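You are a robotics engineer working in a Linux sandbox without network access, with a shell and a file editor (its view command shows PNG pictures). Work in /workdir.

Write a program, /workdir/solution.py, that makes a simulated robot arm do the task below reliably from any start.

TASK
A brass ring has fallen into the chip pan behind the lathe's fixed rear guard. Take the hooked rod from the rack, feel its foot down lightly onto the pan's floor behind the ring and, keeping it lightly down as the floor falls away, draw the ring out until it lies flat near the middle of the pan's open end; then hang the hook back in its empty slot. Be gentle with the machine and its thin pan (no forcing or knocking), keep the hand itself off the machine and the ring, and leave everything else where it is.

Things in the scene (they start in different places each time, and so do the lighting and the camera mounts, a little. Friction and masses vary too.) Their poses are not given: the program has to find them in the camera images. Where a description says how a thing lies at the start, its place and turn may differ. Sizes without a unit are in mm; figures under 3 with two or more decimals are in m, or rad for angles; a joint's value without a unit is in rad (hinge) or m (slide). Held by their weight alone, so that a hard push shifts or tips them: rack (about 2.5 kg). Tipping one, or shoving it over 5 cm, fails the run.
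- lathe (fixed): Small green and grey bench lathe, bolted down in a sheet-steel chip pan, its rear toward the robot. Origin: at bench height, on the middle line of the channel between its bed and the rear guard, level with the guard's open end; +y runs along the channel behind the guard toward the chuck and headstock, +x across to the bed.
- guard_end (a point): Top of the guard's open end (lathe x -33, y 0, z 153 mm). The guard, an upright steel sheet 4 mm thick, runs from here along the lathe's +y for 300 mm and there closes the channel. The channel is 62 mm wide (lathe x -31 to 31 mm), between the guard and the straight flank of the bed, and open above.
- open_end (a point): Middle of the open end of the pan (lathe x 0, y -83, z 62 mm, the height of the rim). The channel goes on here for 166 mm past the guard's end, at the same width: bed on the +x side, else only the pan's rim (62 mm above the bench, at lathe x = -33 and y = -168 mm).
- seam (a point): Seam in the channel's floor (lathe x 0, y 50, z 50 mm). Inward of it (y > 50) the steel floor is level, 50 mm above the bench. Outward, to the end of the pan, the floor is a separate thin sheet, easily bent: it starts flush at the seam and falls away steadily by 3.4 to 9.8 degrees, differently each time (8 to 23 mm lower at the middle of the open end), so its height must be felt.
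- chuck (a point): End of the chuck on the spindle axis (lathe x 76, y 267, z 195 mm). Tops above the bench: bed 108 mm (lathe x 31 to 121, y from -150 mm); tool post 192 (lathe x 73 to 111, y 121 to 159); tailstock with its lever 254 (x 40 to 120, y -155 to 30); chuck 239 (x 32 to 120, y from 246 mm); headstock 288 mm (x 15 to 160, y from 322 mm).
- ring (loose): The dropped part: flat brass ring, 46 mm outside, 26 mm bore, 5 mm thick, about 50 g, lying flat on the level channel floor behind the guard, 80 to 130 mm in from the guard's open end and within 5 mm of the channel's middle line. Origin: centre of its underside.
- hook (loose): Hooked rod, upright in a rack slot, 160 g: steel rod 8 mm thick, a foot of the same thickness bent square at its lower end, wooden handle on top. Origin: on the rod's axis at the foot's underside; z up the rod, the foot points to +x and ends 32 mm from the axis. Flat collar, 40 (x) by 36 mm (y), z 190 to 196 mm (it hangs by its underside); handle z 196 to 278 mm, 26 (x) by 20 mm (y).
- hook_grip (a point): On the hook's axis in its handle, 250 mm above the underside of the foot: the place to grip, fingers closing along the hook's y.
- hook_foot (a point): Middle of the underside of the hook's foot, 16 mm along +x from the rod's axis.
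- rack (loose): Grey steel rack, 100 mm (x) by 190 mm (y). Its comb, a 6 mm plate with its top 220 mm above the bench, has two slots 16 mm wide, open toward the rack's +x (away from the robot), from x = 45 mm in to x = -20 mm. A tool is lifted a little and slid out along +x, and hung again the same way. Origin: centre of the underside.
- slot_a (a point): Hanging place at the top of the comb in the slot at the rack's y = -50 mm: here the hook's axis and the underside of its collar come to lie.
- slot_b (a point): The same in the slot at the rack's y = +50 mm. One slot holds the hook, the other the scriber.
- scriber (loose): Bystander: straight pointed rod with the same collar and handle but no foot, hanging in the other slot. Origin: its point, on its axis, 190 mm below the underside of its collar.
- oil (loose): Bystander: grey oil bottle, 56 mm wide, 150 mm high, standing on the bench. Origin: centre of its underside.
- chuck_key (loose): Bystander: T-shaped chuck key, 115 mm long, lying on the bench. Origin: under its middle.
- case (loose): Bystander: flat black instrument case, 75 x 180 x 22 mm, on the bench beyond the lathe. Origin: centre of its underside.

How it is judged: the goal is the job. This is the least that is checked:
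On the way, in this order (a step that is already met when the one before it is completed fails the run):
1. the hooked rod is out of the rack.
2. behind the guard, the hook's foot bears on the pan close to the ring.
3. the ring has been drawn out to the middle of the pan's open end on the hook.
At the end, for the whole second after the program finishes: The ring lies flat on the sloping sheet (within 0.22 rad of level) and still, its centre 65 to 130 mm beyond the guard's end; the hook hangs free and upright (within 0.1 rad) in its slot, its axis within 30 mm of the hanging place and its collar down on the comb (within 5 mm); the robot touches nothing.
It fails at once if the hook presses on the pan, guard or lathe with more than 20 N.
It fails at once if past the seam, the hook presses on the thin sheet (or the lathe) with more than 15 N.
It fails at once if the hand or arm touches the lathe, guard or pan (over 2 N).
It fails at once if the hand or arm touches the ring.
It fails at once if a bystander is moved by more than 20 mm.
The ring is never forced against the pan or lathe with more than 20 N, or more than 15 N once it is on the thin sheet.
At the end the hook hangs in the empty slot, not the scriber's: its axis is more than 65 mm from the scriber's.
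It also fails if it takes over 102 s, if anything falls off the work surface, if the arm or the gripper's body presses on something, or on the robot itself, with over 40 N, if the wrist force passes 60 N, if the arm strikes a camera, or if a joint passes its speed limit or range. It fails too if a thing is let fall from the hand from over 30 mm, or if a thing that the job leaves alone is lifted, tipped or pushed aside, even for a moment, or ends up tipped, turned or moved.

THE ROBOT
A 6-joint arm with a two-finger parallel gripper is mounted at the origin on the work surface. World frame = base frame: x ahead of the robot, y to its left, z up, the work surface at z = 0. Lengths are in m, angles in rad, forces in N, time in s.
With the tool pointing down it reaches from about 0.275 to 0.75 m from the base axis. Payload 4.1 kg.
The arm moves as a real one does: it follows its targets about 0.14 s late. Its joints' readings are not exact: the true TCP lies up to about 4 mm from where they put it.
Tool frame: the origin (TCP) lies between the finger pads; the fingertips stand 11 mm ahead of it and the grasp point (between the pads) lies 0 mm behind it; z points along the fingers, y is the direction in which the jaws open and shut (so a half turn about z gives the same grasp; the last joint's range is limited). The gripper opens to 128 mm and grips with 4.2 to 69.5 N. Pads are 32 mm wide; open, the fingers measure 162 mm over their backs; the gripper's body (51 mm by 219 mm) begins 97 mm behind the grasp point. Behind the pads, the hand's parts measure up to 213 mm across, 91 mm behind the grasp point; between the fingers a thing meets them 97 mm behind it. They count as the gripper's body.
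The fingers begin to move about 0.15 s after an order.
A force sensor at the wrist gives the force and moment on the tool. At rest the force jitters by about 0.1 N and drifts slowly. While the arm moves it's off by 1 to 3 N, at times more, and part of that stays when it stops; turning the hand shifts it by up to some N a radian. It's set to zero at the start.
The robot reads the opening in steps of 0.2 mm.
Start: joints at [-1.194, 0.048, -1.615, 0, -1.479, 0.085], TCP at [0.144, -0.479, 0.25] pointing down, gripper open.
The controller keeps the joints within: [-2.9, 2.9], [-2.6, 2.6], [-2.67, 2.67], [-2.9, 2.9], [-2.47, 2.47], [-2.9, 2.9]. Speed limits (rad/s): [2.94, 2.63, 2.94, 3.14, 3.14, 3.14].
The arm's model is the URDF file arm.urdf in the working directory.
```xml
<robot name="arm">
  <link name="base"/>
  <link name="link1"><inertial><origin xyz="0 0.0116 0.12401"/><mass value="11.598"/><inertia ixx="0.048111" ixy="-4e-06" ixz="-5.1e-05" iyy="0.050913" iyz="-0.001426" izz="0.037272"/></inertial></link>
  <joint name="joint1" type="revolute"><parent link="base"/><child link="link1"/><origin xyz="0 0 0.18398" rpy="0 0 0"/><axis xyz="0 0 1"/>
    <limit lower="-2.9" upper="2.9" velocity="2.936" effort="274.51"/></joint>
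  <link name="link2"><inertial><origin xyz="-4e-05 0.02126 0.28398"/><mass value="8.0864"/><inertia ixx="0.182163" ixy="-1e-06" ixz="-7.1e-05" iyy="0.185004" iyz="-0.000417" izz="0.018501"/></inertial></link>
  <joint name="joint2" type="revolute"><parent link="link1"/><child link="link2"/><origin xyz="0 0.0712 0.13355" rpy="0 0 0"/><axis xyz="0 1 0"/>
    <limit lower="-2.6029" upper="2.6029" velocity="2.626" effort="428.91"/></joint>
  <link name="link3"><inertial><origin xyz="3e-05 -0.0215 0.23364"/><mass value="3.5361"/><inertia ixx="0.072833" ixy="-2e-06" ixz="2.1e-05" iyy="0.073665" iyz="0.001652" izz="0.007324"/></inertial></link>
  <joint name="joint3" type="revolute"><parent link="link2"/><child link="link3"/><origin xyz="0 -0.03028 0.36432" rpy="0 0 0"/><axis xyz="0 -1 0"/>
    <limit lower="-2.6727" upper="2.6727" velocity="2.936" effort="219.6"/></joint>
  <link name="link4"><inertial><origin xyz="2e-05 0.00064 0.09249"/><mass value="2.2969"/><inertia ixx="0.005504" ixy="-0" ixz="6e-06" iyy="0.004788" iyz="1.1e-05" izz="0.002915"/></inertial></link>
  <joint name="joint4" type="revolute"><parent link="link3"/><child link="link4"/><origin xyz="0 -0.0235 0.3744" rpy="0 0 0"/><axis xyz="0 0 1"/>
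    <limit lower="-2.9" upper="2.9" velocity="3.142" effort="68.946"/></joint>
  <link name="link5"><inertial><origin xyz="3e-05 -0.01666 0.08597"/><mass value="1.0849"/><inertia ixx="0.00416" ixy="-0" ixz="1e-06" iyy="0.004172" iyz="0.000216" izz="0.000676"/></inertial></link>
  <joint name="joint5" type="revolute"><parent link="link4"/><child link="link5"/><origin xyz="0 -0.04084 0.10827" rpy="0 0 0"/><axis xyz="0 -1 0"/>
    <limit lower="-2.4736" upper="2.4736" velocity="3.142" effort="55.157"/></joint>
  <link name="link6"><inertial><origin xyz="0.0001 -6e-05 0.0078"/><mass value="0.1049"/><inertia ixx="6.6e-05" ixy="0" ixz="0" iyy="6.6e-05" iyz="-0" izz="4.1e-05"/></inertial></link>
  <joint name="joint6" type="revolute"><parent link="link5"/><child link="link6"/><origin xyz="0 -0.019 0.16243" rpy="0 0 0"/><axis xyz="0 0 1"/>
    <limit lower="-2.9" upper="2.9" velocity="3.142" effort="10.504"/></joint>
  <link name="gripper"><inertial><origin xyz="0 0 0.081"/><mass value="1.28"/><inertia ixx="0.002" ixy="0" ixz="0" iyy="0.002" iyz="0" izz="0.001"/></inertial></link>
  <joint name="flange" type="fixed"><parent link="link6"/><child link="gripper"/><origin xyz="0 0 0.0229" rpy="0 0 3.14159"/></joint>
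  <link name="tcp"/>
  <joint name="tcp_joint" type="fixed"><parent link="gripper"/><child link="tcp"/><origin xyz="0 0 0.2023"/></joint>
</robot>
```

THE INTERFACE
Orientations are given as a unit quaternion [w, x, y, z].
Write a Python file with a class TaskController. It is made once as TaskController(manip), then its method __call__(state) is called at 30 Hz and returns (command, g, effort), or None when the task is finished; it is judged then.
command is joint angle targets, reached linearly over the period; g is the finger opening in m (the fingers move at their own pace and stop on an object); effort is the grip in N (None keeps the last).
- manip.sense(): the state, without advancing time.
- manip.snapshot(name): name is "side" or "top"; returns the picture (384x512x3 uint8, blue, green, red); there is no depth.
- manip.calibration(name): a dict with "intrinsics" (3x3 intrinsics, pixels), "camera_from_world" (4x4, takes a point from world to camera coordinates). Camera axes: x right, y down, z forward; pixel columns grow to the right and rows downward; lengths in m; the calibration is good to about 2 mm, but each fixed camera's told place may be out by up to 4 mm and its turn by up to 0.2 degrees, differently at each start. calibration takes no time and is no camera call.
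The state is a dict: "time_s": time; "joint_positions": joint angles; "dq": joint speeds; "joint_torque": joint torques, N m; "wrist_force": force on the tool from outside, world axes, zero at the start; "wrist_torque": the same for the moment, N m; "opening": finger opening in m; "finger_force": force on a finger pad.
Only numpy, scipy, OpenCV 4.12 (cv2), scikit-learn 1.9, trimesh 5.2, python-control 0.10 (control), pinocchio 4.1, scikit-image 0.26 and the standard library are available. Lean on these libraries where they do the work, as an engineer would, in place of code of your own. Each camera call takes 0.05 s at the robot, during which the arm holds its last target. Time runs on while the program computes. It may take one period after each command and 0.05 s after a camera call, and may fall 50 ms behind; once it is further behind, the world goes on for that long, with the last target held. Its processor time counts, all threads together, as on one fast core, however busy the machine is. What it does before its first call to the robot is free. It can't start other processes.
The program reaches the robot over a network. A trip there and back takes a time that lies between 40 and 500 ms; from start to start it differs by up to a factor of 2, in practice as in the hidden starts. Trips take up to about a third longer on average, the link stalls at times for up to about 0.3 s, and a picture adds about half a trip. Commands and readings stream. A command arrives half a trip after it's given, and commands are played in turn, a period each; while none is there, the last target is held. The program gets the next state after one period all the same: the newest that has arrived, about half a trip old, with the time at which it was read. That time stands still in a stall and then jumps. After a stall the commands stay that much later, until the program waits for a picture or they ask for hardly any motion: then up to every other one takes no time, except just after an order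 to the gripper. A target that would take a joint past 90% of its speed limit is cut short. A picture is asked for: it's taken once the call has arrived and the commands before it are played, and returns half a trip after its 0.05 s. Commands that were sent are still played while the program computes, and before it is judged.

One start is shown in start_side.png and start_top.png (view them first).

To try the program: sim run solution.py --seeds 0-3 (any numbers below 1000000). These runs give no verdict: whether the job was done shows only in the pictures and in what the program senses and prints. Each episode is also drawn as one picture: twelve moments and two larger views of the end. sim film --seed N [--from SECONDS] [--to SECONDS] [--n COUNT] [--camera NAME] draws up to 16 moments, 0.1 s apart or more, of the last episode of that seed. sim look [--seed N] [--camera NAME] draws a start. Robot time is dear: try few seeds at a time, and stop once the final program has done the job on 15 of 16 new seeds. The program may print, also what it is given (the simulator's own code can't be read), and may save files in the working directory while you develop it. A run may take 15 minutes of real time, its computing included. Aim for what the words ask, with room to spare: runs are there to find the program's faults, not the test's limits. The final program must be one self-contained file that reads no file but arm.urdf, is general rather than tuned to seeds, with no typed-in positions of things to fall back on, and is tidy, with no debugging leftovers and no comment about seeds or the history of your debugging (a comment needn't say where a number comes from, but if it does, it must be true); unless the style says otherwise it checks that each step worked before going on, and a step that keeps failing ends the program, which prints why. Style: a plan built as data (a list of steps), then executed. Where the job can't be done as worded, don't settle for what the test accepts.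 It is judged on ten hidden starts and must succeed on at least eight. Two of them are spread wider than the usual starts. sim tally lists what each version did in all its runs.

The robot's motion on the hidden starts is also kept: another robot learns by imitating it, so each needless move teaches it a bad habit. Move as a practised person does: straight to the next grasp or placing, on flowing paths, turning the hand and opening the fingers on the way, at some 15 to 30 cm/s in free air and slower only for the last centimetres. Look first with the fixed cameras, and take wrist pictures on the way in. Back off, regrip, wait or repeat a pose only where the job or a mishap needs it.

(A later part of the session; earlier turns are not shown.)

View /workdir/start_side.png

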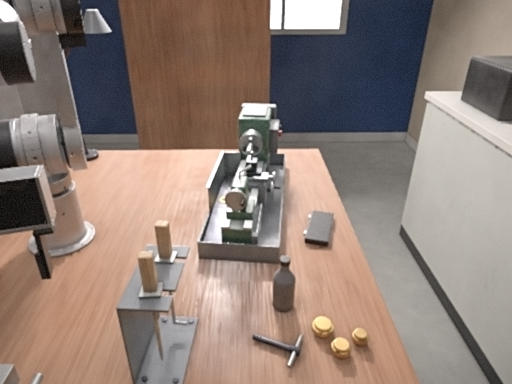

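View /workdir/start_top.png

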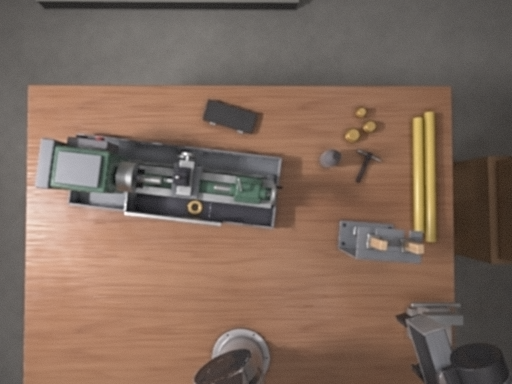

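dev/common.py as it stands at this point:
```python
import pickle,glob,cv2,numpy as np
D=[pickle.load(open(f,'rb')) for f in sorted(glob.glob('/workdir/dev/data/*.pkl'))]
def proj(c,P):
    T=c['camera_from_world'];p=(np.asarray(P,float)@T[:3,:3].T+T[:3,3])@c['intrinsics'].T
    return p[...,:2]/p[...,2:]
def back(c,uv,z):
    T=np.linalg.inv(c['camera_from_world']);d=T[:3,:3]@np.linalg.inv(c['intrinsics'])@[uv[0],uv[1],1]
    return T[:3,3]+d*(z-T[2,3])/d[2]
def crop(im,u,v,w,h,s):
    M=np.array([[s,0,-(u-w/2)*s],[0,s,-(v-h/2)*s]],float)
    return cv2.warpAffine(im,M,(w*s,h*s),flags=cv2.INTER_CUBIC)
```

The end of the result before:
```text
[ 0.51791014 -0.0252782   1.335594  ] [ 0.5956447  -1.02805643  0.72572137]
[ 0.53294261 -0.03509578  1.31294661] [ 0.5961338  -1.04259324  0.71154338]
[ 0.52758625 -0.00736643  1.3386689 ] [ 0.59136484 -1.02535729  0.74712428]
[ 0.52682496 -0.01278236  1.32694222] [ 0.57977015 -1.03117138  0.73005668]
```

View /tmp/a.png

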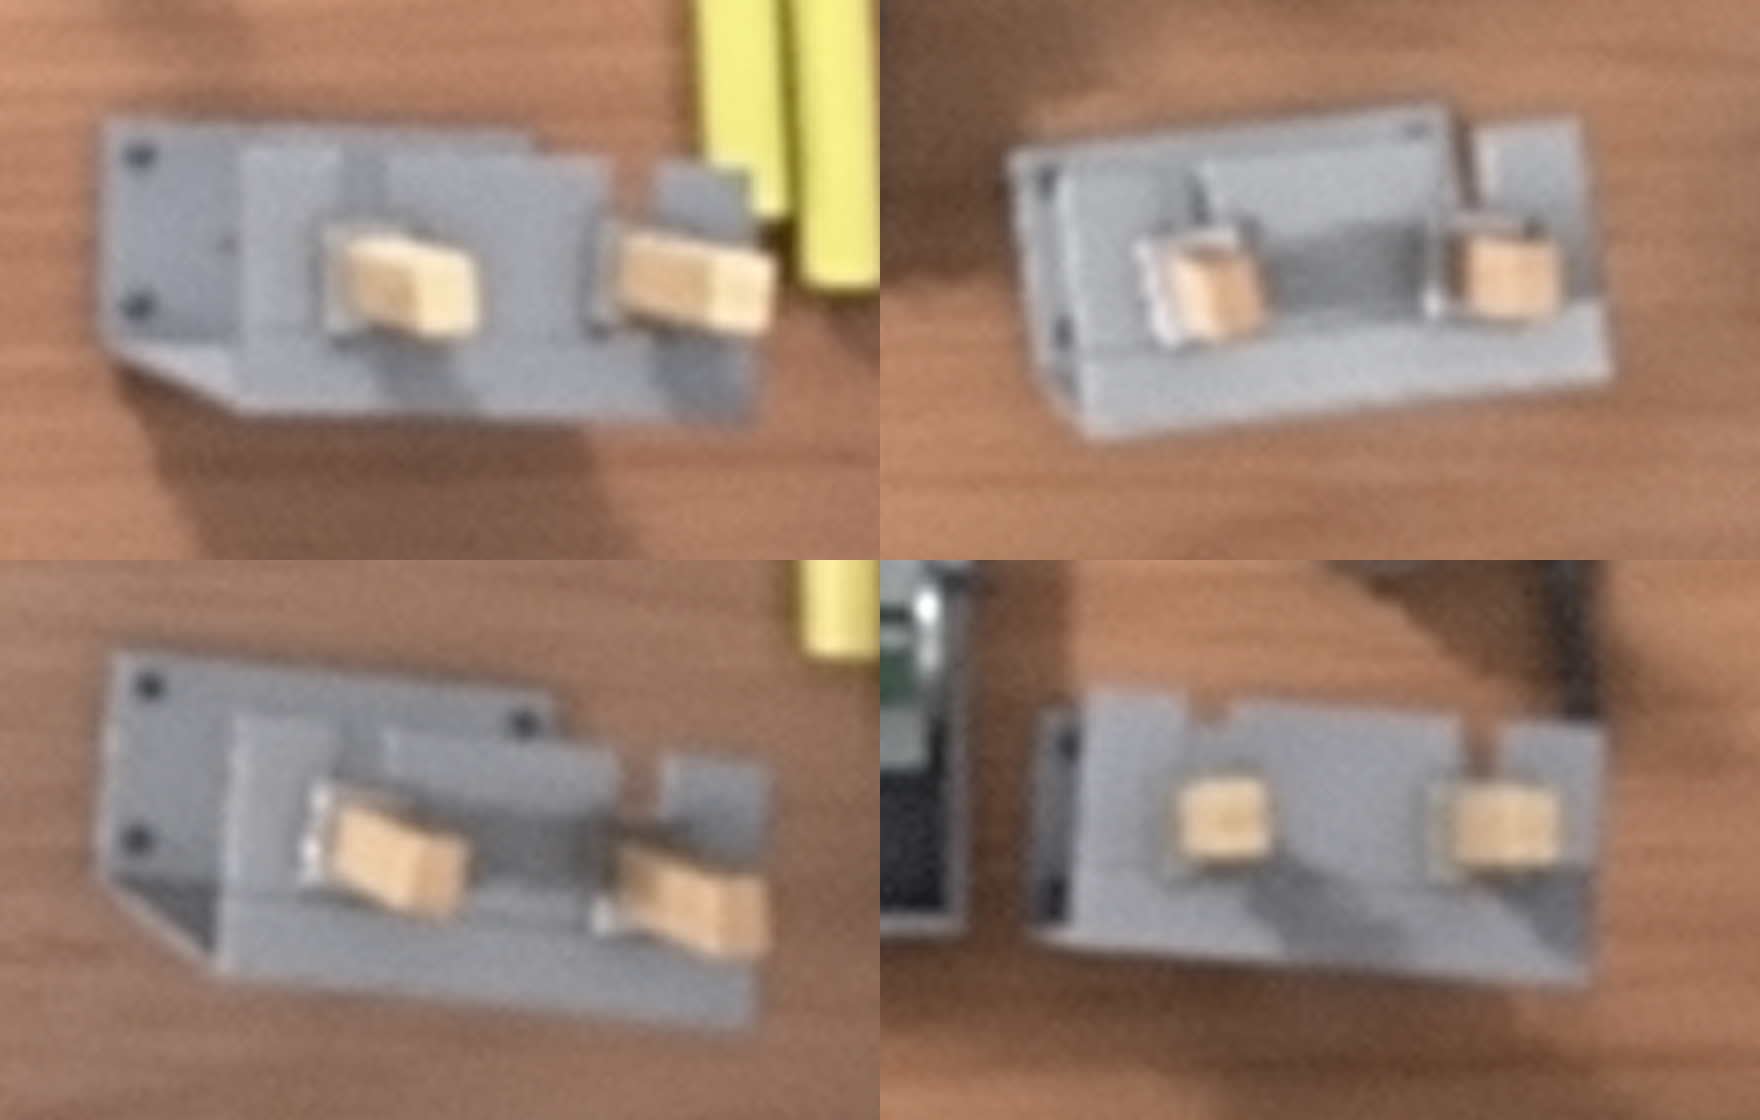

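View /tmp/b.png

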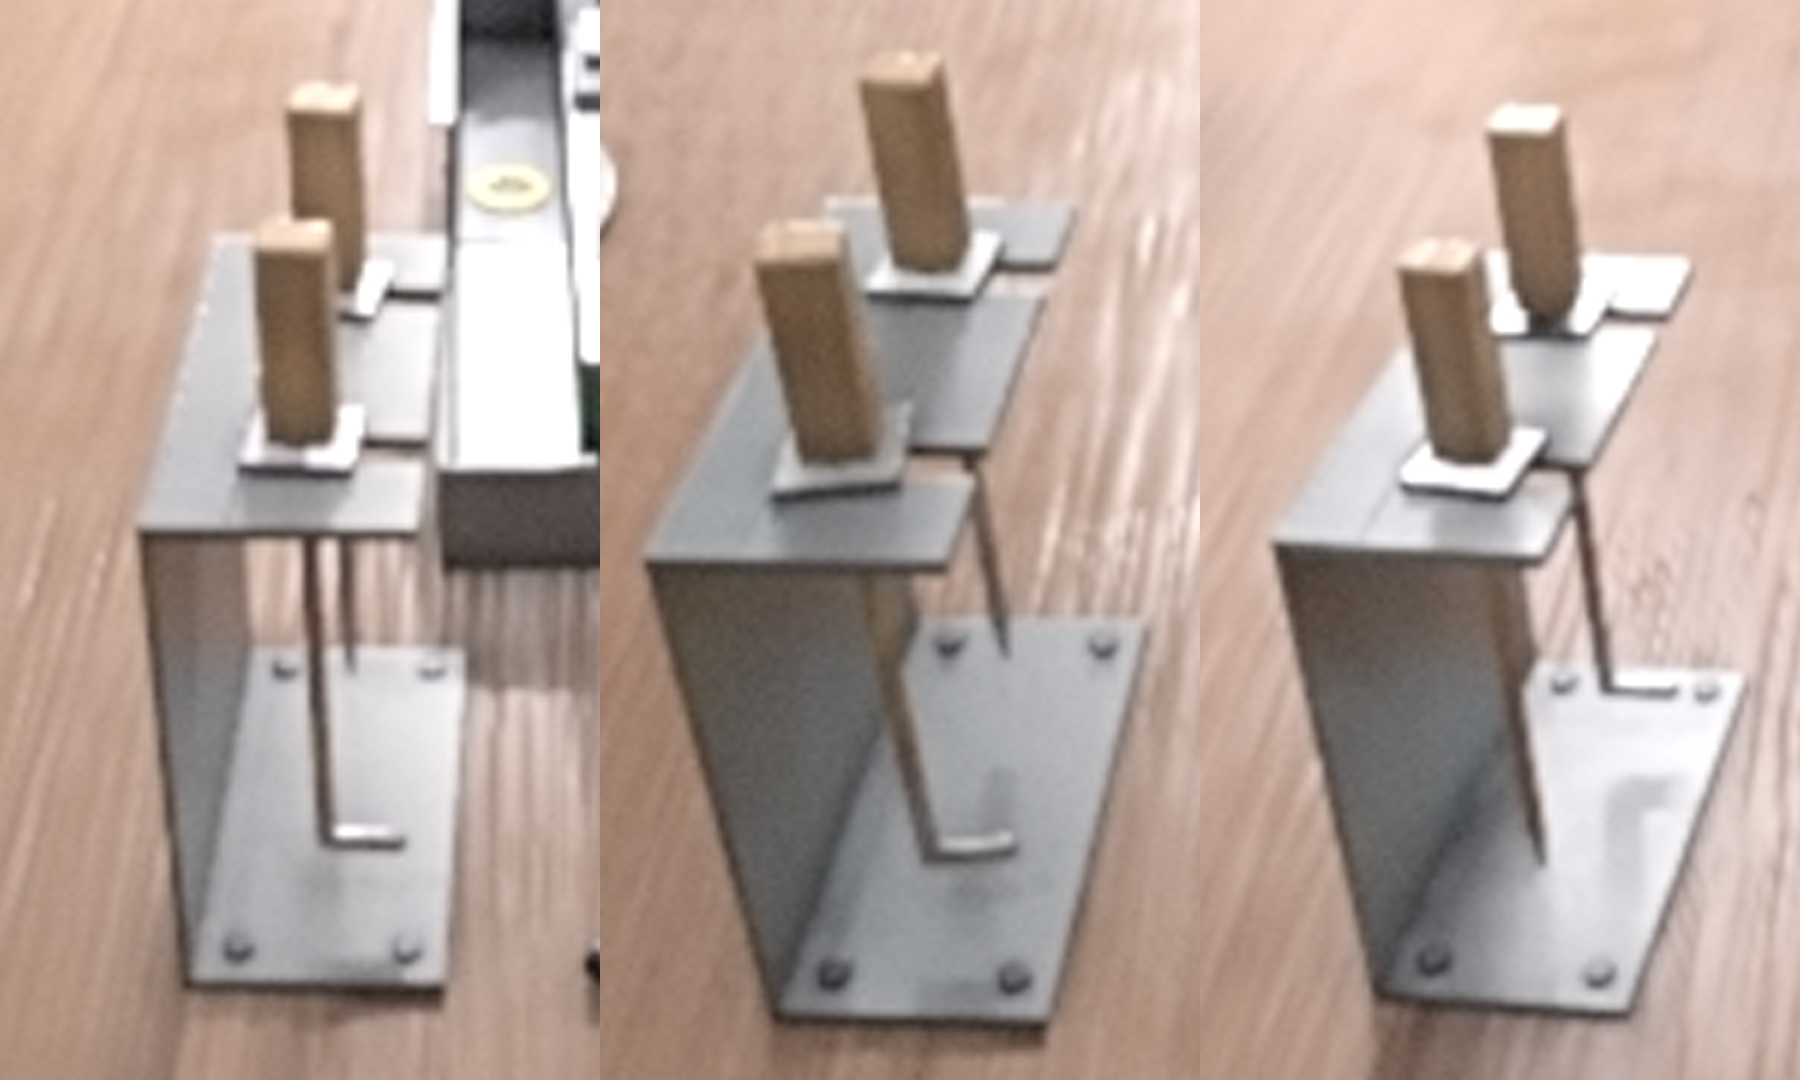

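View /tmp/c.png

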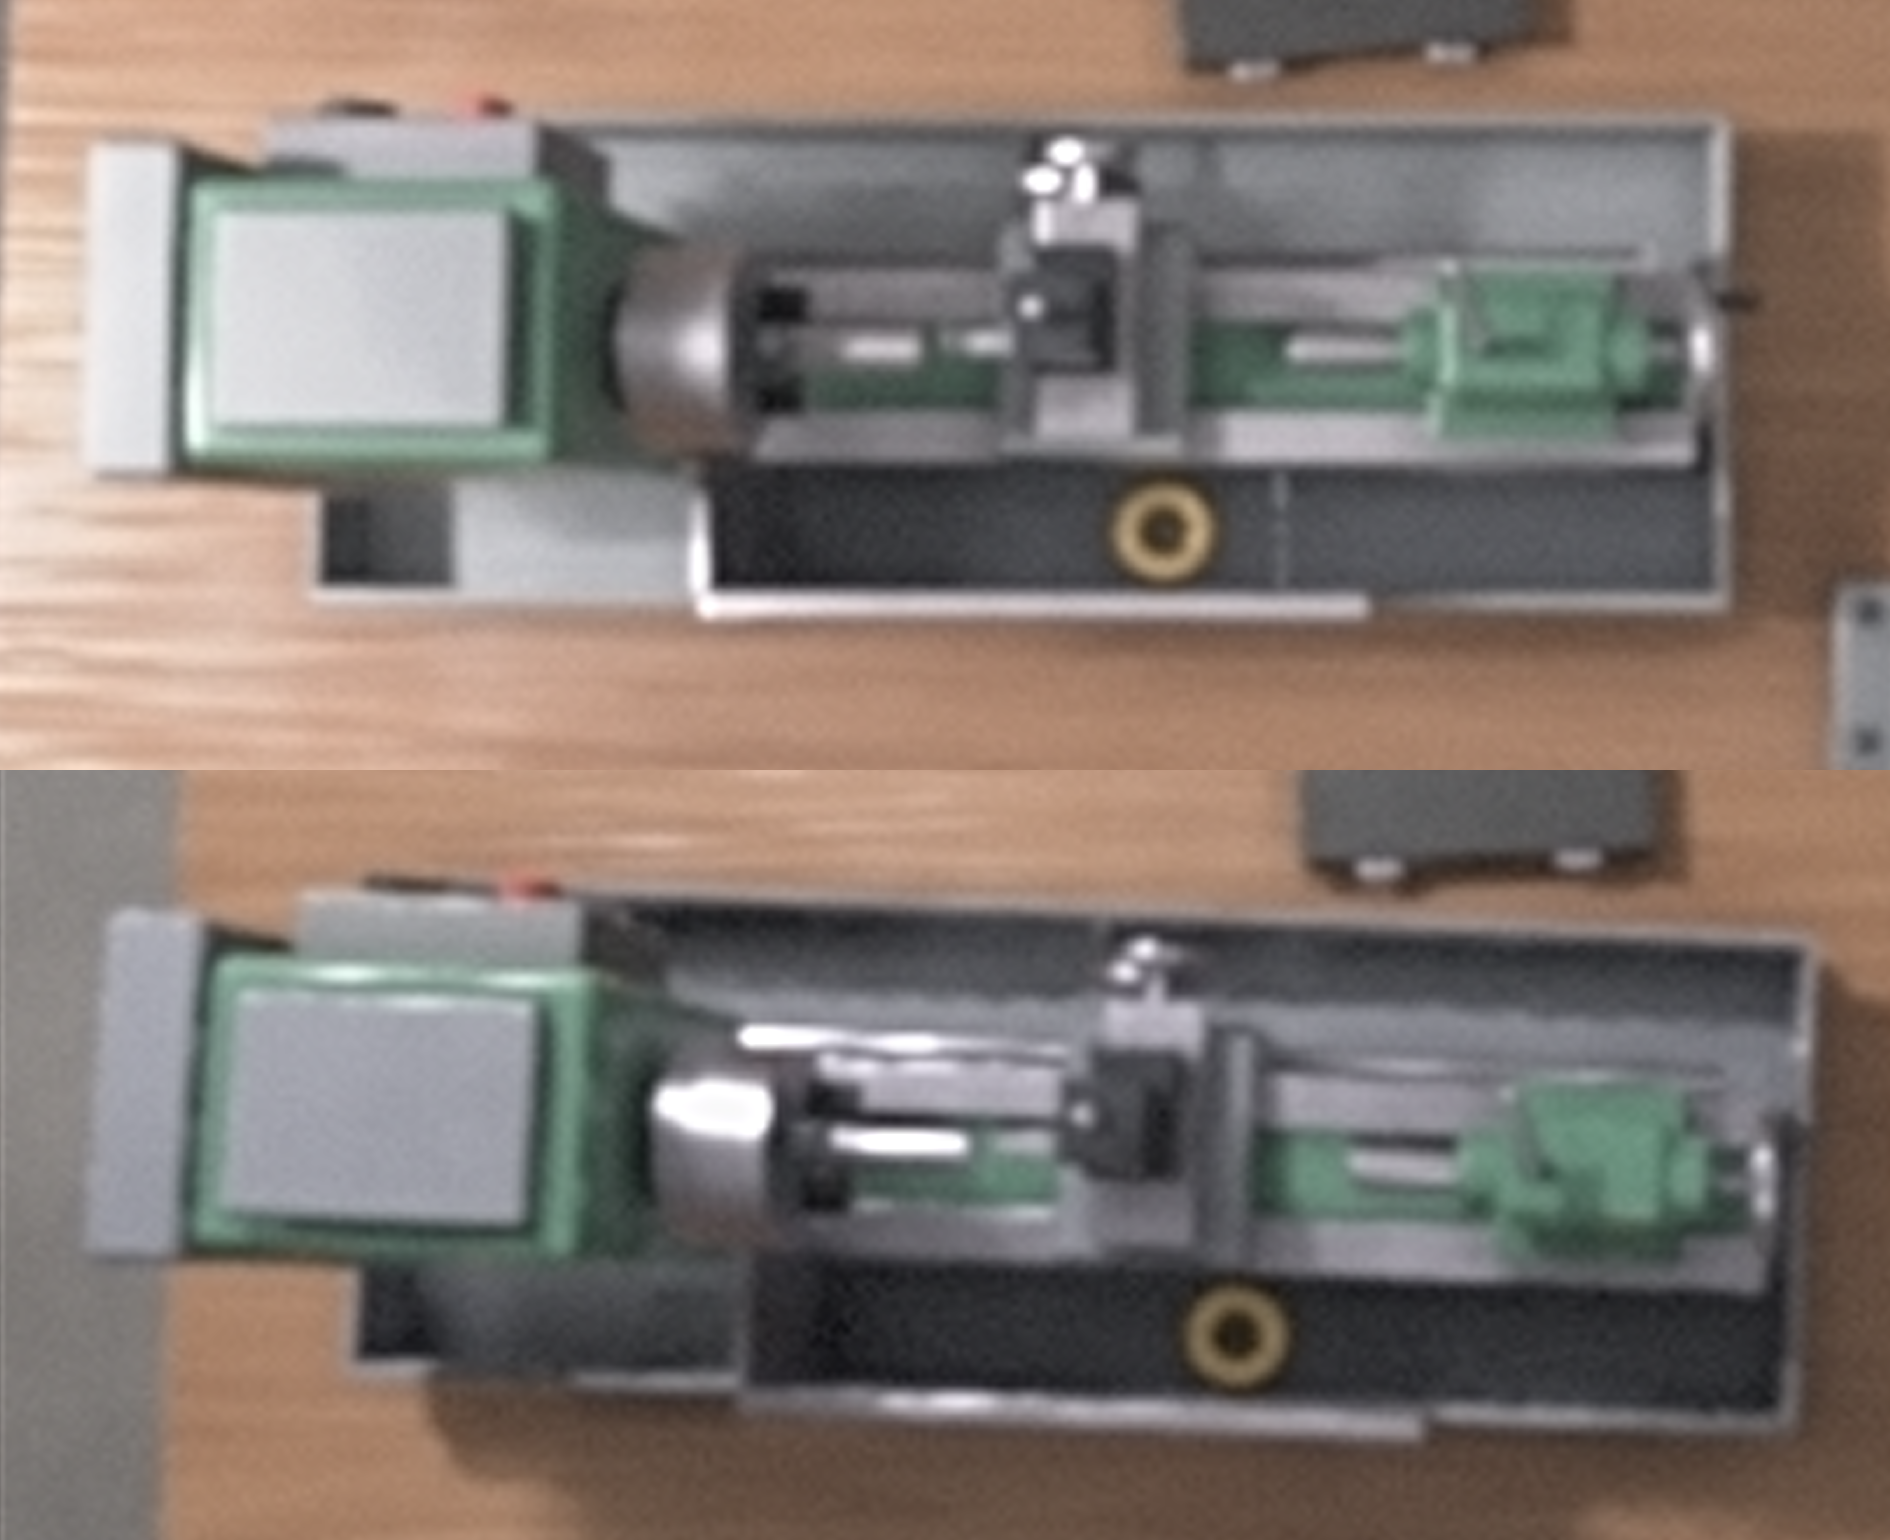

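```bash
cd /workdir/dev; python -c "
from common import *
np.set_printoptions(precision=1,suppress=True)
c=D[5]['ctop']
f=lambda x,y,z: back(c,(40+x/7,120+y/7),z/1e3)*1e3
o=f(1728,608,62); ey=f(310,603,62)-o; ey/=np.linalg.norm(ey); ex=np.cross(ey,[0,0,1]); R=np.array([ex,ey,[0,0,1]])
for n,p in dict(far=(1728,116,62),back=(310,603,62),gend=(1368,620,153),gendin=(1368,593,153),gc=(697,620,153),lid1=(215,210,288),lid2=(505,425,288),cov1=(88,147,280),cov2=(88,470,280),cov3=(172,470,280),bed=(1693,463,108),bed2=(1200,463,108),ring=(1163,532,55),seam=(1282,532,50)).items(): print(n,R@(f(*p)-o)+[-35,-170,62])
c=D[9]['ctop']
f=lambda x,y,z: back(c,(376-55+x/8,270-35+(y-560)/8),z/1e3)*1e3
a=f(215,970,220);b=f(752,1032,220);ey=(a-b)/np.linalg.norm(a-b);ex=np.cross(ey,[0,0,1]); R=np.array([ex,ey,[0,0,1]]);o=(a+b)/2
for n,p in dict(a=(215,970,220),c=(235,715,220),d=(772,765,220),b1=(112,650,8),b2=(552,693,8),b3=(95,878,8),h=(445,878,308),h2=(745,915,308),bolt=(150,687,12),bolt2=(138,840,12)).items(): print(n,R@(f(*p)-o))
c2=D[9]['cside']
f=lambda x,y,z: back(c2,(143-50+(x-600)/6,292-90+y/6),z/1e3)*1e3
for n,p in dict(a=(647,558,220),b=(945,565,220),c=(1076,203,220),d=(825,200,220),b1=(778,1012,8),b2=(1048,1015,8),b3=(1148,620,8),h=(802,240,308),h2=(903,68,308),foot=(935,850,34),tip=(1015,840,34)).items(): print(n,R@(f(*p)-o))
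ims=[]
for i in (0,6,10,13):
  im=D[i]['top'].astype(np.float32); w=(im[...,2]-im[...,0])/(im.sum(2)/3+15); ims.append(np.clip(w*300+40,0,255))
cv2.imwrite('/tmp/a.png',cv2.resize(np.vstack([np.hstack(ims[:2]),np.hstack(ims[2:])]),None,fx=1.8,fy=1.8))
"
```

View /tmp/a.png

```text
far [ 204.7 -170.2   62. ]
back [-35.  519.2  62. ]
gend [-40.1  -0.1 153. ]
gendin [-27.9   0.  153. ]
gc [-41.2 302.7 153. ]
lid1 [125.3 459.6 288. ]
lid2 [ 38.8 340.5 288. ]
cov1 [152.1 516.1 280. ]
cov2 [ 20.5 512.6 280. ]
cov3 [ 20.6 478.4 280. ]
bed [  33.1 -149.6  108. ]
bed2 [ 32.4  81.2 108. ]
ring [  1.  104.9  55. ]
seam [ 1.3 47.1 50. ]
a [ 0.  95.5  0. ]
c [90.5 96.5  0. ]
d [ 94.4 -95.5   0. ]
b1 [  97.3   96.3 -212. ]
b2 [ 100.1  -92.1 -212. ]
b3 [   0.3   94.6 -212. ]
h [51.6 46.2 88. ]
h2 [ 50.8 -52.2  88. ]
bolt [  83.7   79.6 -208. ]
bolt2 [  18.8   78.8 -208. ]
a [ -0.2 -94.2   0. ]
b [ 93.5 -94.6   0. ]
c [91.3 96.6  0. ]
d [-5.3 96.8  0. ]
b1 [   2.8  -95.3 -212. ]
b2 [  98.6  -93.1 -212. ]
b3 [  97.    95.3 -212. ]
h [ 49.3 -48.6  88. ]
h2 [51.9 51.  88. ]
foot [  49.1  -46.1 -186. ]
tip [  77.3  -40.7 -186. ]
[ WARN:0@0.116] global loadsave.cpp:1063 imwrite_ Unsupported depth image for selected encoder is fallbacked to CV_8U.
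```

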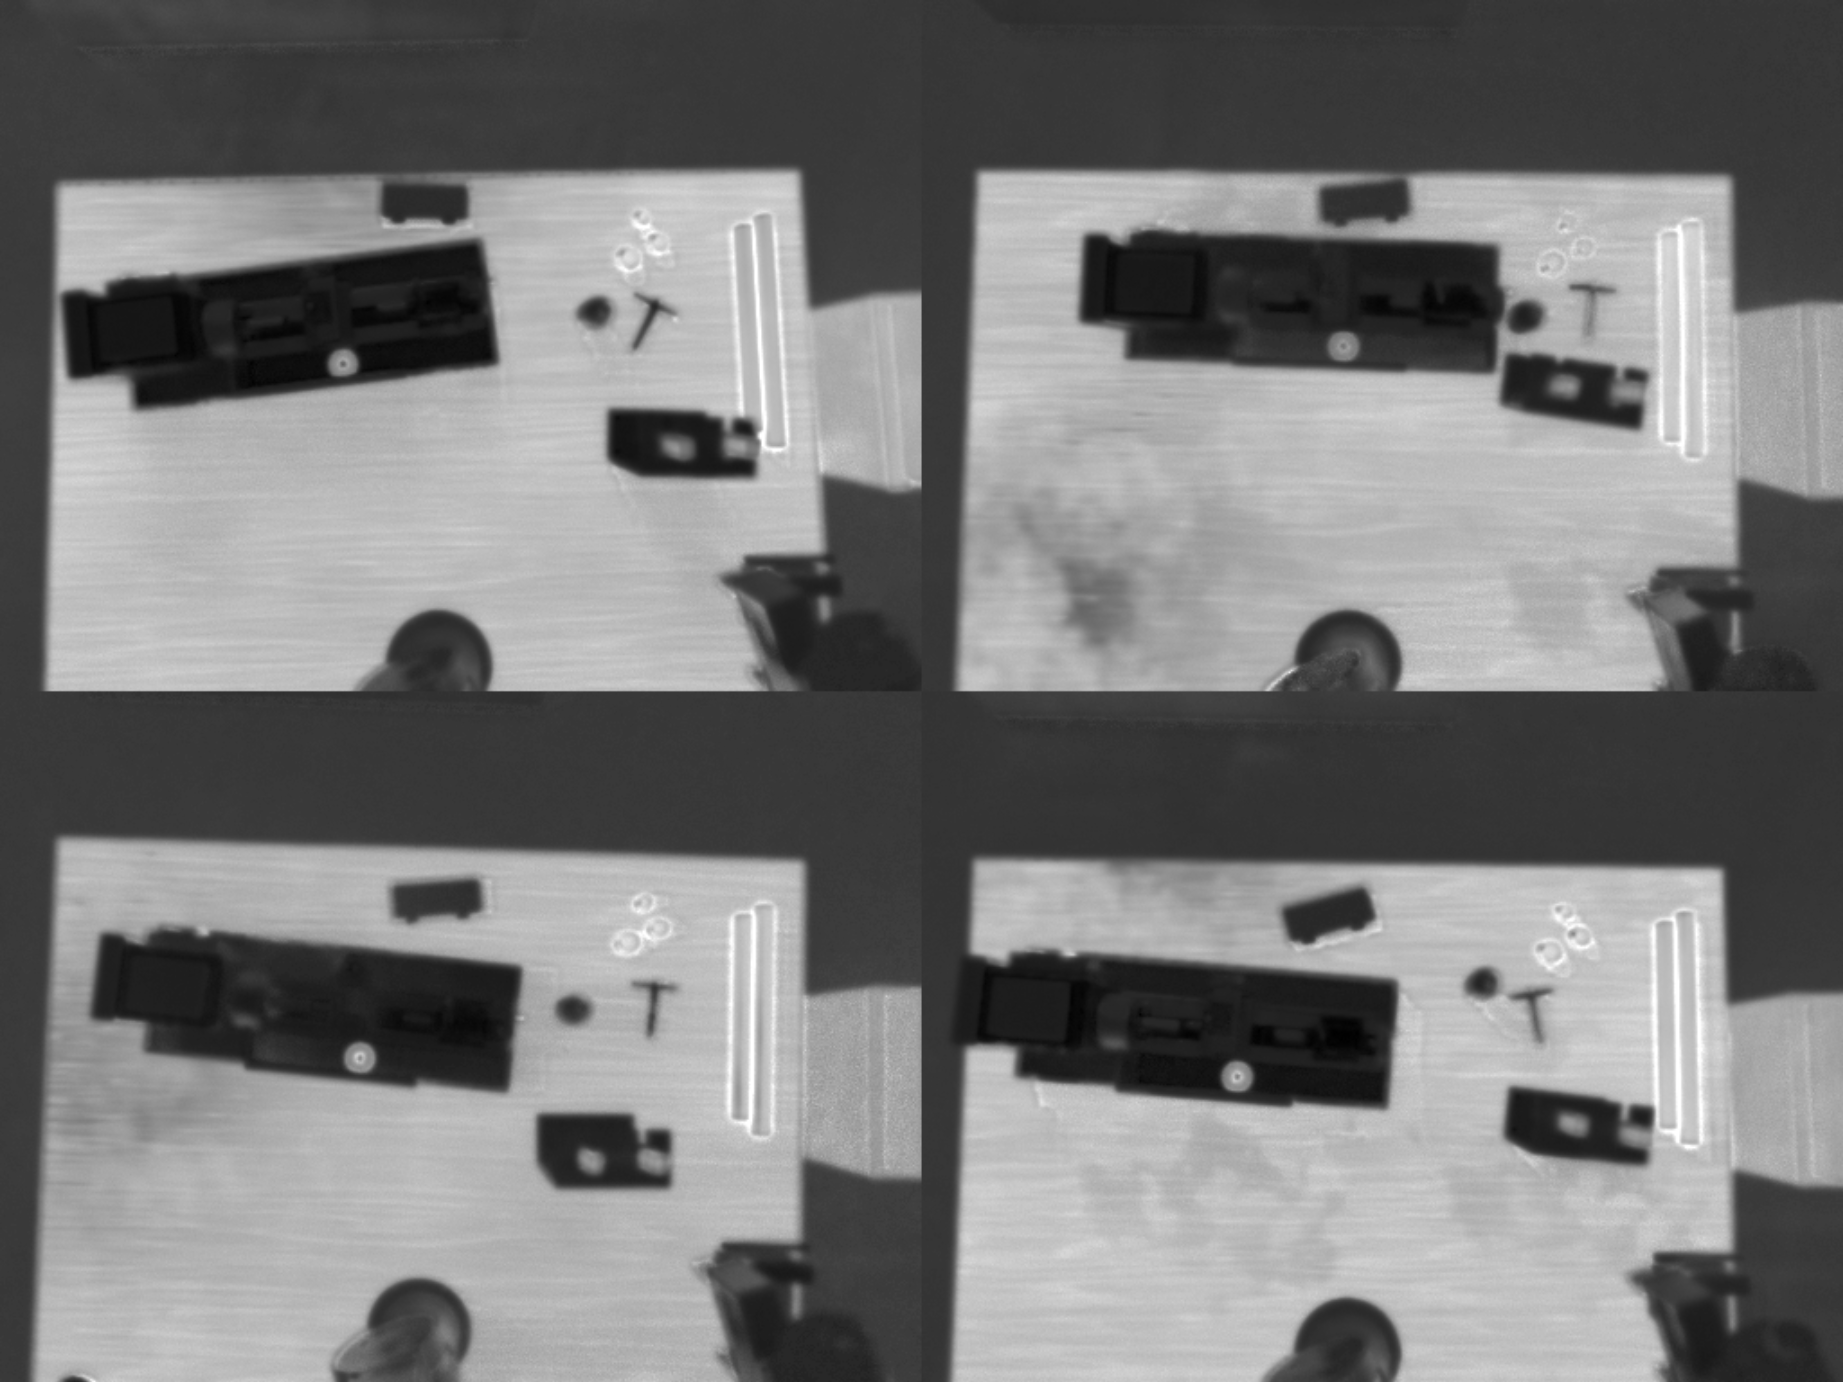

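```bash
cd /workdir/dev; cat > vis.py <<'E'
import cv2, numpy as np
from scipy.ndimage import map_coordinates, gaussian_filter1d
from scipy.optimize import least_squares
MM=1e-3
def boxes(*rows): return np.array(rows,float).reshape(-1,3,2)*MM
LATHE_OUTLINE=boxes((-35,205,-170,520,0,62),(-39,-31,0,304,147,153),(-35,-31,0,304,0,153))
LATHE_TALL=boxes((10,215,300,530,0,290),(35,130,-200,30,108,254),(60,215,100,180,108,192))
RACK=boxes((-50,50,-95,95,0,8),(-50,-44,-95,95,0,220),(-50,-20,-95,95,214,220),(-20,45,-95,-58,214,220),(-20,45,-42,42,214,220),(-20,45,58,95,214,220))
HANDLES=boxes((-20,20,-68,-32,220,308),(-20,20,32,68,220,308))
def rot(a):
    c,s=np.cos(a),np.sin(a); return np.array([[c,-s,0],[s,c,0],[0,0,1]])
def place(pose,P): return np.asarray(P,float)@rot(pose[2]).T+[pose[0],pose[1],0]
def local(pose,P): return (np.asarray(P,float)-[pose[0],pose[1],0])@rot(pose[2])
def corners(b): return np.array(np.meshgrid(*b,indexing='ij')).reshape(3,-1).T
class View:
    def __init__(s,im,cal):
        s.P=cal['intrinsics']@cal['camera_from_world'][:3]
        s.eye=np.linalg.inv(cal['camera_from_world'])[:3,3]
        im=im.astype(np.float32); s.im=im
        s.light=im.mean(2); s.chroma=im[...,2]-im[...,0]
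        s.warmth=s.chroma/(cv2.GaussianBlur(s.light,(0,0),1)+15)
    def project(s,X):
        p=X@s.P[:,:3].T+s.P[:,3]; return p[...,:2]/p[...,2:]
    def sample(s,ch,uv,fill=np.nan): return map_coordinates(ch,[uv[...,1],uv[...,0]],order=1,cval=fill)
    def plan(s,ch,z,xs,ys):
        X=np.stack(np.broadcast_arrays(xs[:,None],ys[None],z),-1)
        return s.sample(ch,s.project(X),0.)
    def hulls(s,pose,bs): return [cv2.convexHull(s.project(place(pose,corners(b))).astype(np.float32)) for b in bs]
def outline(view,pose,model,hiding,step=.006):
    hulls=view.hulls(pose,model); others=hulls+view.hulls(pose,hiding)
    pts,nrm=[],[]
    for b,h in zip(model,hulls):
        C=corners(b); uv=view.project(place(pose,C)); idx=cv2.convexHull(uv.astype(np.float32),returnPoints=False).ravel()
        for i,j in zip(idx,np.roll(idx,-1)):
            n=int(np.linalg.norm(C[j]-C[i])/step); t=uv[j]-uv[i]
            if n<3 or np.linalg.norm(t)<4: continue
            nn=np.array([t[1],-t[0]])/np.linalg.norm(t)
            if nn@(uv[i]-uv.mean(0))<0: nn=-nn
            for X in np.linspace(C[i],C[j],n+1)[1:-1]:
                p=view.project(place(pose,X))
                if all(cv2.pointPolygonTest(o,tuple(p+k*nn),False)<0 for o in others for k in (.3,3.)):
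                    pts.append(X); nrm.append(nn)
    return np.array(pts),np.array(nrm)
def steps(view,uv,nrm,reach):
    t=np.arange(-reach-2,reach+2.01,.25)
    line=uv[:,None]+t[:,None]*nrm[:,None]
    g=gaussian_filter1d(view.sample(view.chroma,line),2,axis=1,order=1)*4
    g=np.nan_to_num(g)[:,8:-8]; t=t[8:-8]
    k=g.argmax(1); peak=g.max(1)
    ok=(peak>4)&(k>0)&(k<len(t)-1)
    w=np.clip(g-.6*peak[:,None],0,None)*(abs(t-t[k][:,None])<2)+1e-9
    return uv+nrm*((w@t)/w.sum(1))[:,None],ok
def fit(view,pose,model,hiding,reaches=(7,4,2.5),dbg=None):
    for r in reaches:
        pts,nrm=outline(view,pose,model,hiding)
        seen,ok=steps(view,view.project(place(pose,pts)),nrm,r)
        res=lambda p:((view.project(place(p,pts))-seen)*nrm).sum(1)
        pose=least_squares(lambda p:res(p)[ok],pose,loss='cauchy',f_scale=r/6,x_scale=[1,1,5]).x
    if dbg is not None: dbg.update(pts=pts,res=res(pose),ok=ok,nrm=nrm,seen=seen)
    return pose,np.mean(ok&(abs(res(pose))<1))
CELL=.005
XS=np.arange(.05,.95,CELL); YS=np.arange(-.8,.8,CELL)
def search(plan,inside,outside,half):
    g=np.arange(-half,half+1)*CELL; G=np.stack(np.broadcast_arrays(g[:,None],g[None],0.),-1); best=(-np.inf,None)
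    for yaw in np.radians(np.arange(-32,33,4)):
        L=(G@rot(yaw))[...,:2]/MM
        m=lambda r:(L[...,0]>r[0])&(L[...,0]<r[1])&(L[...,1]>r[2])&(L[...,1]<r[3])
        a=m(inside); b=m(outside)&~a
        s=cv2.filter2D(plan,-1,(a/a.sum()-b/b.sum()).astype(np.float32),borderType=cv2.BORDER_CONSTANT)
        i,j=np.unravel_index(s.argmax(),s.shape)
        if s[i,j]>best[0]: best=(s[i,j],np.array([XS[i],YS[j],yaw]))
    return best
def grey(view): return np.clip((.35-view.warmth)/.2,0,1).astype(np.float32)
def find_lathe(top,dbg=None):
    s,p=search(top.plan(grey(top),.062,XS,YS),(-35,205,-170,330),(-65,235,-200,330),85)
    return fit(top,p,LATHE_OUTLINE,LATHE_TALL,dbg=dbg)+(s,p)
def find_rack(top,lathe,dbg=None):
    g=grey(top)
    for h in top.hulls(lathe,np.concatenate([LATHE_OUTLINE,LATHE_TALL[:1]])): cv2.fillConvexPoly(g,np.round(h).astype(np.int32),0)
    s,p=search(top.plan(g,.22,XS,YS),(-50,50,-95,110),(-75,75,-120,110),30)
    return fit(top,p,RACK,HANDLES,dbg=dbg)+(s,p)
def base(top):
    a=np.radians(np.arange(-120,70,3.)); u=np.stack([np.cos(a),np.sin(a),0*a],1)
    p=np.array([0,0,.105])
    X=lambda p:u*p[2]+[p[0],p[1],.006]
    for r in(5,3):
        uv=top.project(X(p)); n=top.project(X(p+[0,0,.001]))-uv; n/=np.linalg.norm(n,axis=1)[:,None]
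        seen,ok=steps(top,uv,n,r)
        res=lambda p:((top.project(X(p))-seen)*n).sum(1)[ok]
        p=least_squares(res,p,loss='cauchy',f_scale=.4).x
    return p,res(p).std(),ok.mean()
E
cat > t1.py <<'E'
from common import *; from vis import *; import time
np.set_printoptions(precision=1,suppress=True,linewidth=200)
S=[1e3,1e3,57.3];out=[];ims=[]
for i,d in enumerate(D):
    t=time.process_time();top=View(d['top'],d['ctop']);a={};b={}
    L=find_lathe(top,a);R=find_rack(top,L[0],b);t=time.process_time()-t
    B=base(top)
    print(i,L[0]*S,'%.2f %.2f'%L[1:3],(L[3]-L[0])*S,R[0]*S,'%.2f %.2f'%R[1:3],(R[3]-R[0])*S,B[0]*1e3,'%.2f %.2f'%B[1:],'%.2f'%t)
    out.append((L[0],R[0],a,b,B[0]))
    im=cv2.resize(d['top'],None,fx=4,fy=4,interpolation=cv2.INTER_CUBIC)
    for p,e in((L[0],a),(R[0],b)):
        for uv,k in zip(top.project(place(p,e['pts'])),e['ok']): cv2.circle(im,tuple(np.int32(uv*4+2)),2,(0,255,0) if k else (0,0,255),-1)
    ims.append(im[480:1200,:1800])
pickle.dump(out,open('poses.pkl','wb'))
cv2.imwrite('/tmp/a.png',np.vstack([ims[0],ims[6]]))
E
python t1.py
```

View /tmp/a.png

```text
0 [581.5  54.1   6.3] 0.98 0.85 [ 3.5 -9.1  1.7] [ 419.4 -426.4   -2.6] 0.99 0.79 [ 0.6  1.4 -1.4] [ -2.2   6.9 101.7] 0.25 0.98 1.55
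1 [499.5 108.   -6.6] 0.88 0.79 [-4.5 -8.   2.6] [ 467.1 -232.9    6.1] 0.97 0.81 [ 2.9 -2.1 -2.1] [  2.9   3.  102.5] 0.22 0.95 1.27
2 [495.6  45.7  -5.5] 0.99 0.79 [-0.6 -5.7  1.5] [ 483.1 -250.6   -1.3] 0.99 0.82 [-3.1  0.6 -2.7] [  4.9   1.1 102.3] 0.21 1.00 1.41
3 [504.  107.6  -3.3] 1.00 0.73 [-4.  -7.6 -0.7] [ 424.2 -415.9   -0.8] 0.99 0.73 [ 0.8  0.9 -3.2] [ -0.4   2.8 102.2] 0.17 1.00 1.47
4 [553.3  10.4  -5.9] 1.00 0.85 [  1.7 -10.4   1.9] [ 490.5 -328.9   -1.8] 1.00 0.81 [-5.5 -1.1 -2.2] [ -2.5   2.  101.9] 0.19 0.95 1.52
5 [561.5  30.3   1.2] 1.00 0.78 [ -1.5 -10.3   2.8] [ 493.  -293.9   -1.5] 1.00 0.82 [-3.  -1.1 -2.5] [ -0.7  -2.  102.7] 0.16 1.00 1.44
6 [ 594.6 -103.3   -1.5] 0.95 0.74 [-4.6 -1.7 -2.5] [ 528.8 -393.5   -8.5] 0.95 0.84 [-3.8 -1.5  0.5] [ -2.4  -3.6 102.2] 0.28 0.98 1.11
7 [566.6  72.5   3.6] 1.00 0.82 [-1.6 -7.5  0.4] [ 481.4 -270.9   -9.3] 0.99 0.84 [-1.4  0.9  1.3] [  5.3   3.2 102.1] 0.17 0.98 1.14
8 [574.7  37.6   3.9] 0.99 0.83 [ 0.3 -2.6  0.1] [ 502.1 -263.9   -5.9] 0.98 0.86 [-2.1 -1.1  1.9] [ -0.6   0.2 102.5] 0.17 1.00 1.57
9 [565.9 -58.6  -3.6] 0.92 0.82 [-0.9 -6.4 -0.4] [   800.1 -80337.1    179.9] 0.00 0.67 [   99.9 79647.1  -179.9] [ -0.5  -2.5 101.9] 0.19 0.95 1.72
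10 [521.3   9.7  -4.9] 0.97 0.83 [-1.3 -4.7  0.9] [ 739.5 1048.   117.3] 0.00 0.64 [  160.5 -1758.   -117.3] [ -0.3   1.7 102.2] 0.16 1.00 1.44
11 [470.1 109.9  -6.5] 0.92 0.78 [-0.1 -9.9  2.5] [ 378.7 -250.2    3. ] 0.99 0.67 [ 6.3 -4.8 -7. ] [ -6.1  -1.3 102.7] 0.14 0.98 1.07
12 [560.1  28.6  -3.4] 0.82 0.72 [-0.1 -8.6 -0.6] [ 428.1 -450.1   -7.1] 1.00 0.75 [-3.1  0.1 -0.9] [  2.    1.4 102. ] 0.11 1.00 1.33
13 [514.5  97.9  -4.4] 1.00 0.82 [ 0.5 -2.9  0.4] [ 444.7 -398.2   -6.2] 0.97 0.81 [ 0.3  3.2 -1.8] [  1.6   4.  102.6] 0.20 0.98 1.51
14 [495.2  36.1   5.1] 0.96 0.72 [-0.2 -6.1 -1.1] [90.6  8.9 -7.1] 0.09 0.65 [ 4.4 -8.9  7.1] [ -3.6   1.8 102.5] 0.16 1.00 1.22
15 [502.5  18.8  -6.3] 1.00 0.77 [-2.5 -8.8  2.3] [ 396.8 -437.     1.1] 0.98 0.70 [ 3.2  2.  -5.1] [ -2.1   2.5 102.4] 0.19 0.98 1.34
16 [549.9  37.1  -2.4] 0.92 0.80 [ 0.1  2.9 -1.6] [ 547.  -259.2   -5.7] 0.96 0.86 [-2.  -0.8  1.7] [ -2.   -2.4 102.1] 0.21 0.95 1.07
17 [552.3   4.1  -1.7] 0.83 0.72 [-2.3 -9.1 -2.3] [-31836.7  11052.1    160.6] 0.00 0.67 [ 31931.7 -11047.1   -160.6] [ -5.    4.6 102. ] 0.19 1.00 1.43
18 [515.4   9.5  -5.8] 0.98 0.79 [-0.4 -9.5  1.8] [ 410.4 -296.8    7.1] 1.00 0.66 [-0.4 -3.2 -3.1] [  1.4   2.3 102.1] 0.16 1.00 1.57
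19 [474.  136.4  -5.8] 1.00 0.79 [ -4.  -11.4   1.8] [ 553.7 -234.8   -2.1] 0.96 0.84 [-3.7 -5.2  2.1] [  3.    2.2 101.7] 0.15 0.98 1.41
/workdir/dev/t1.py:12: RuntimeWarning: invalid value encountered in cast
  for uv,k in zip(top.project(place(p,e['pts'])),e['ok']): cv2.circle(im,tuple(np.int32(uv*4+2)),2,(0,255,0) if k else (0,0,255),-1)
```

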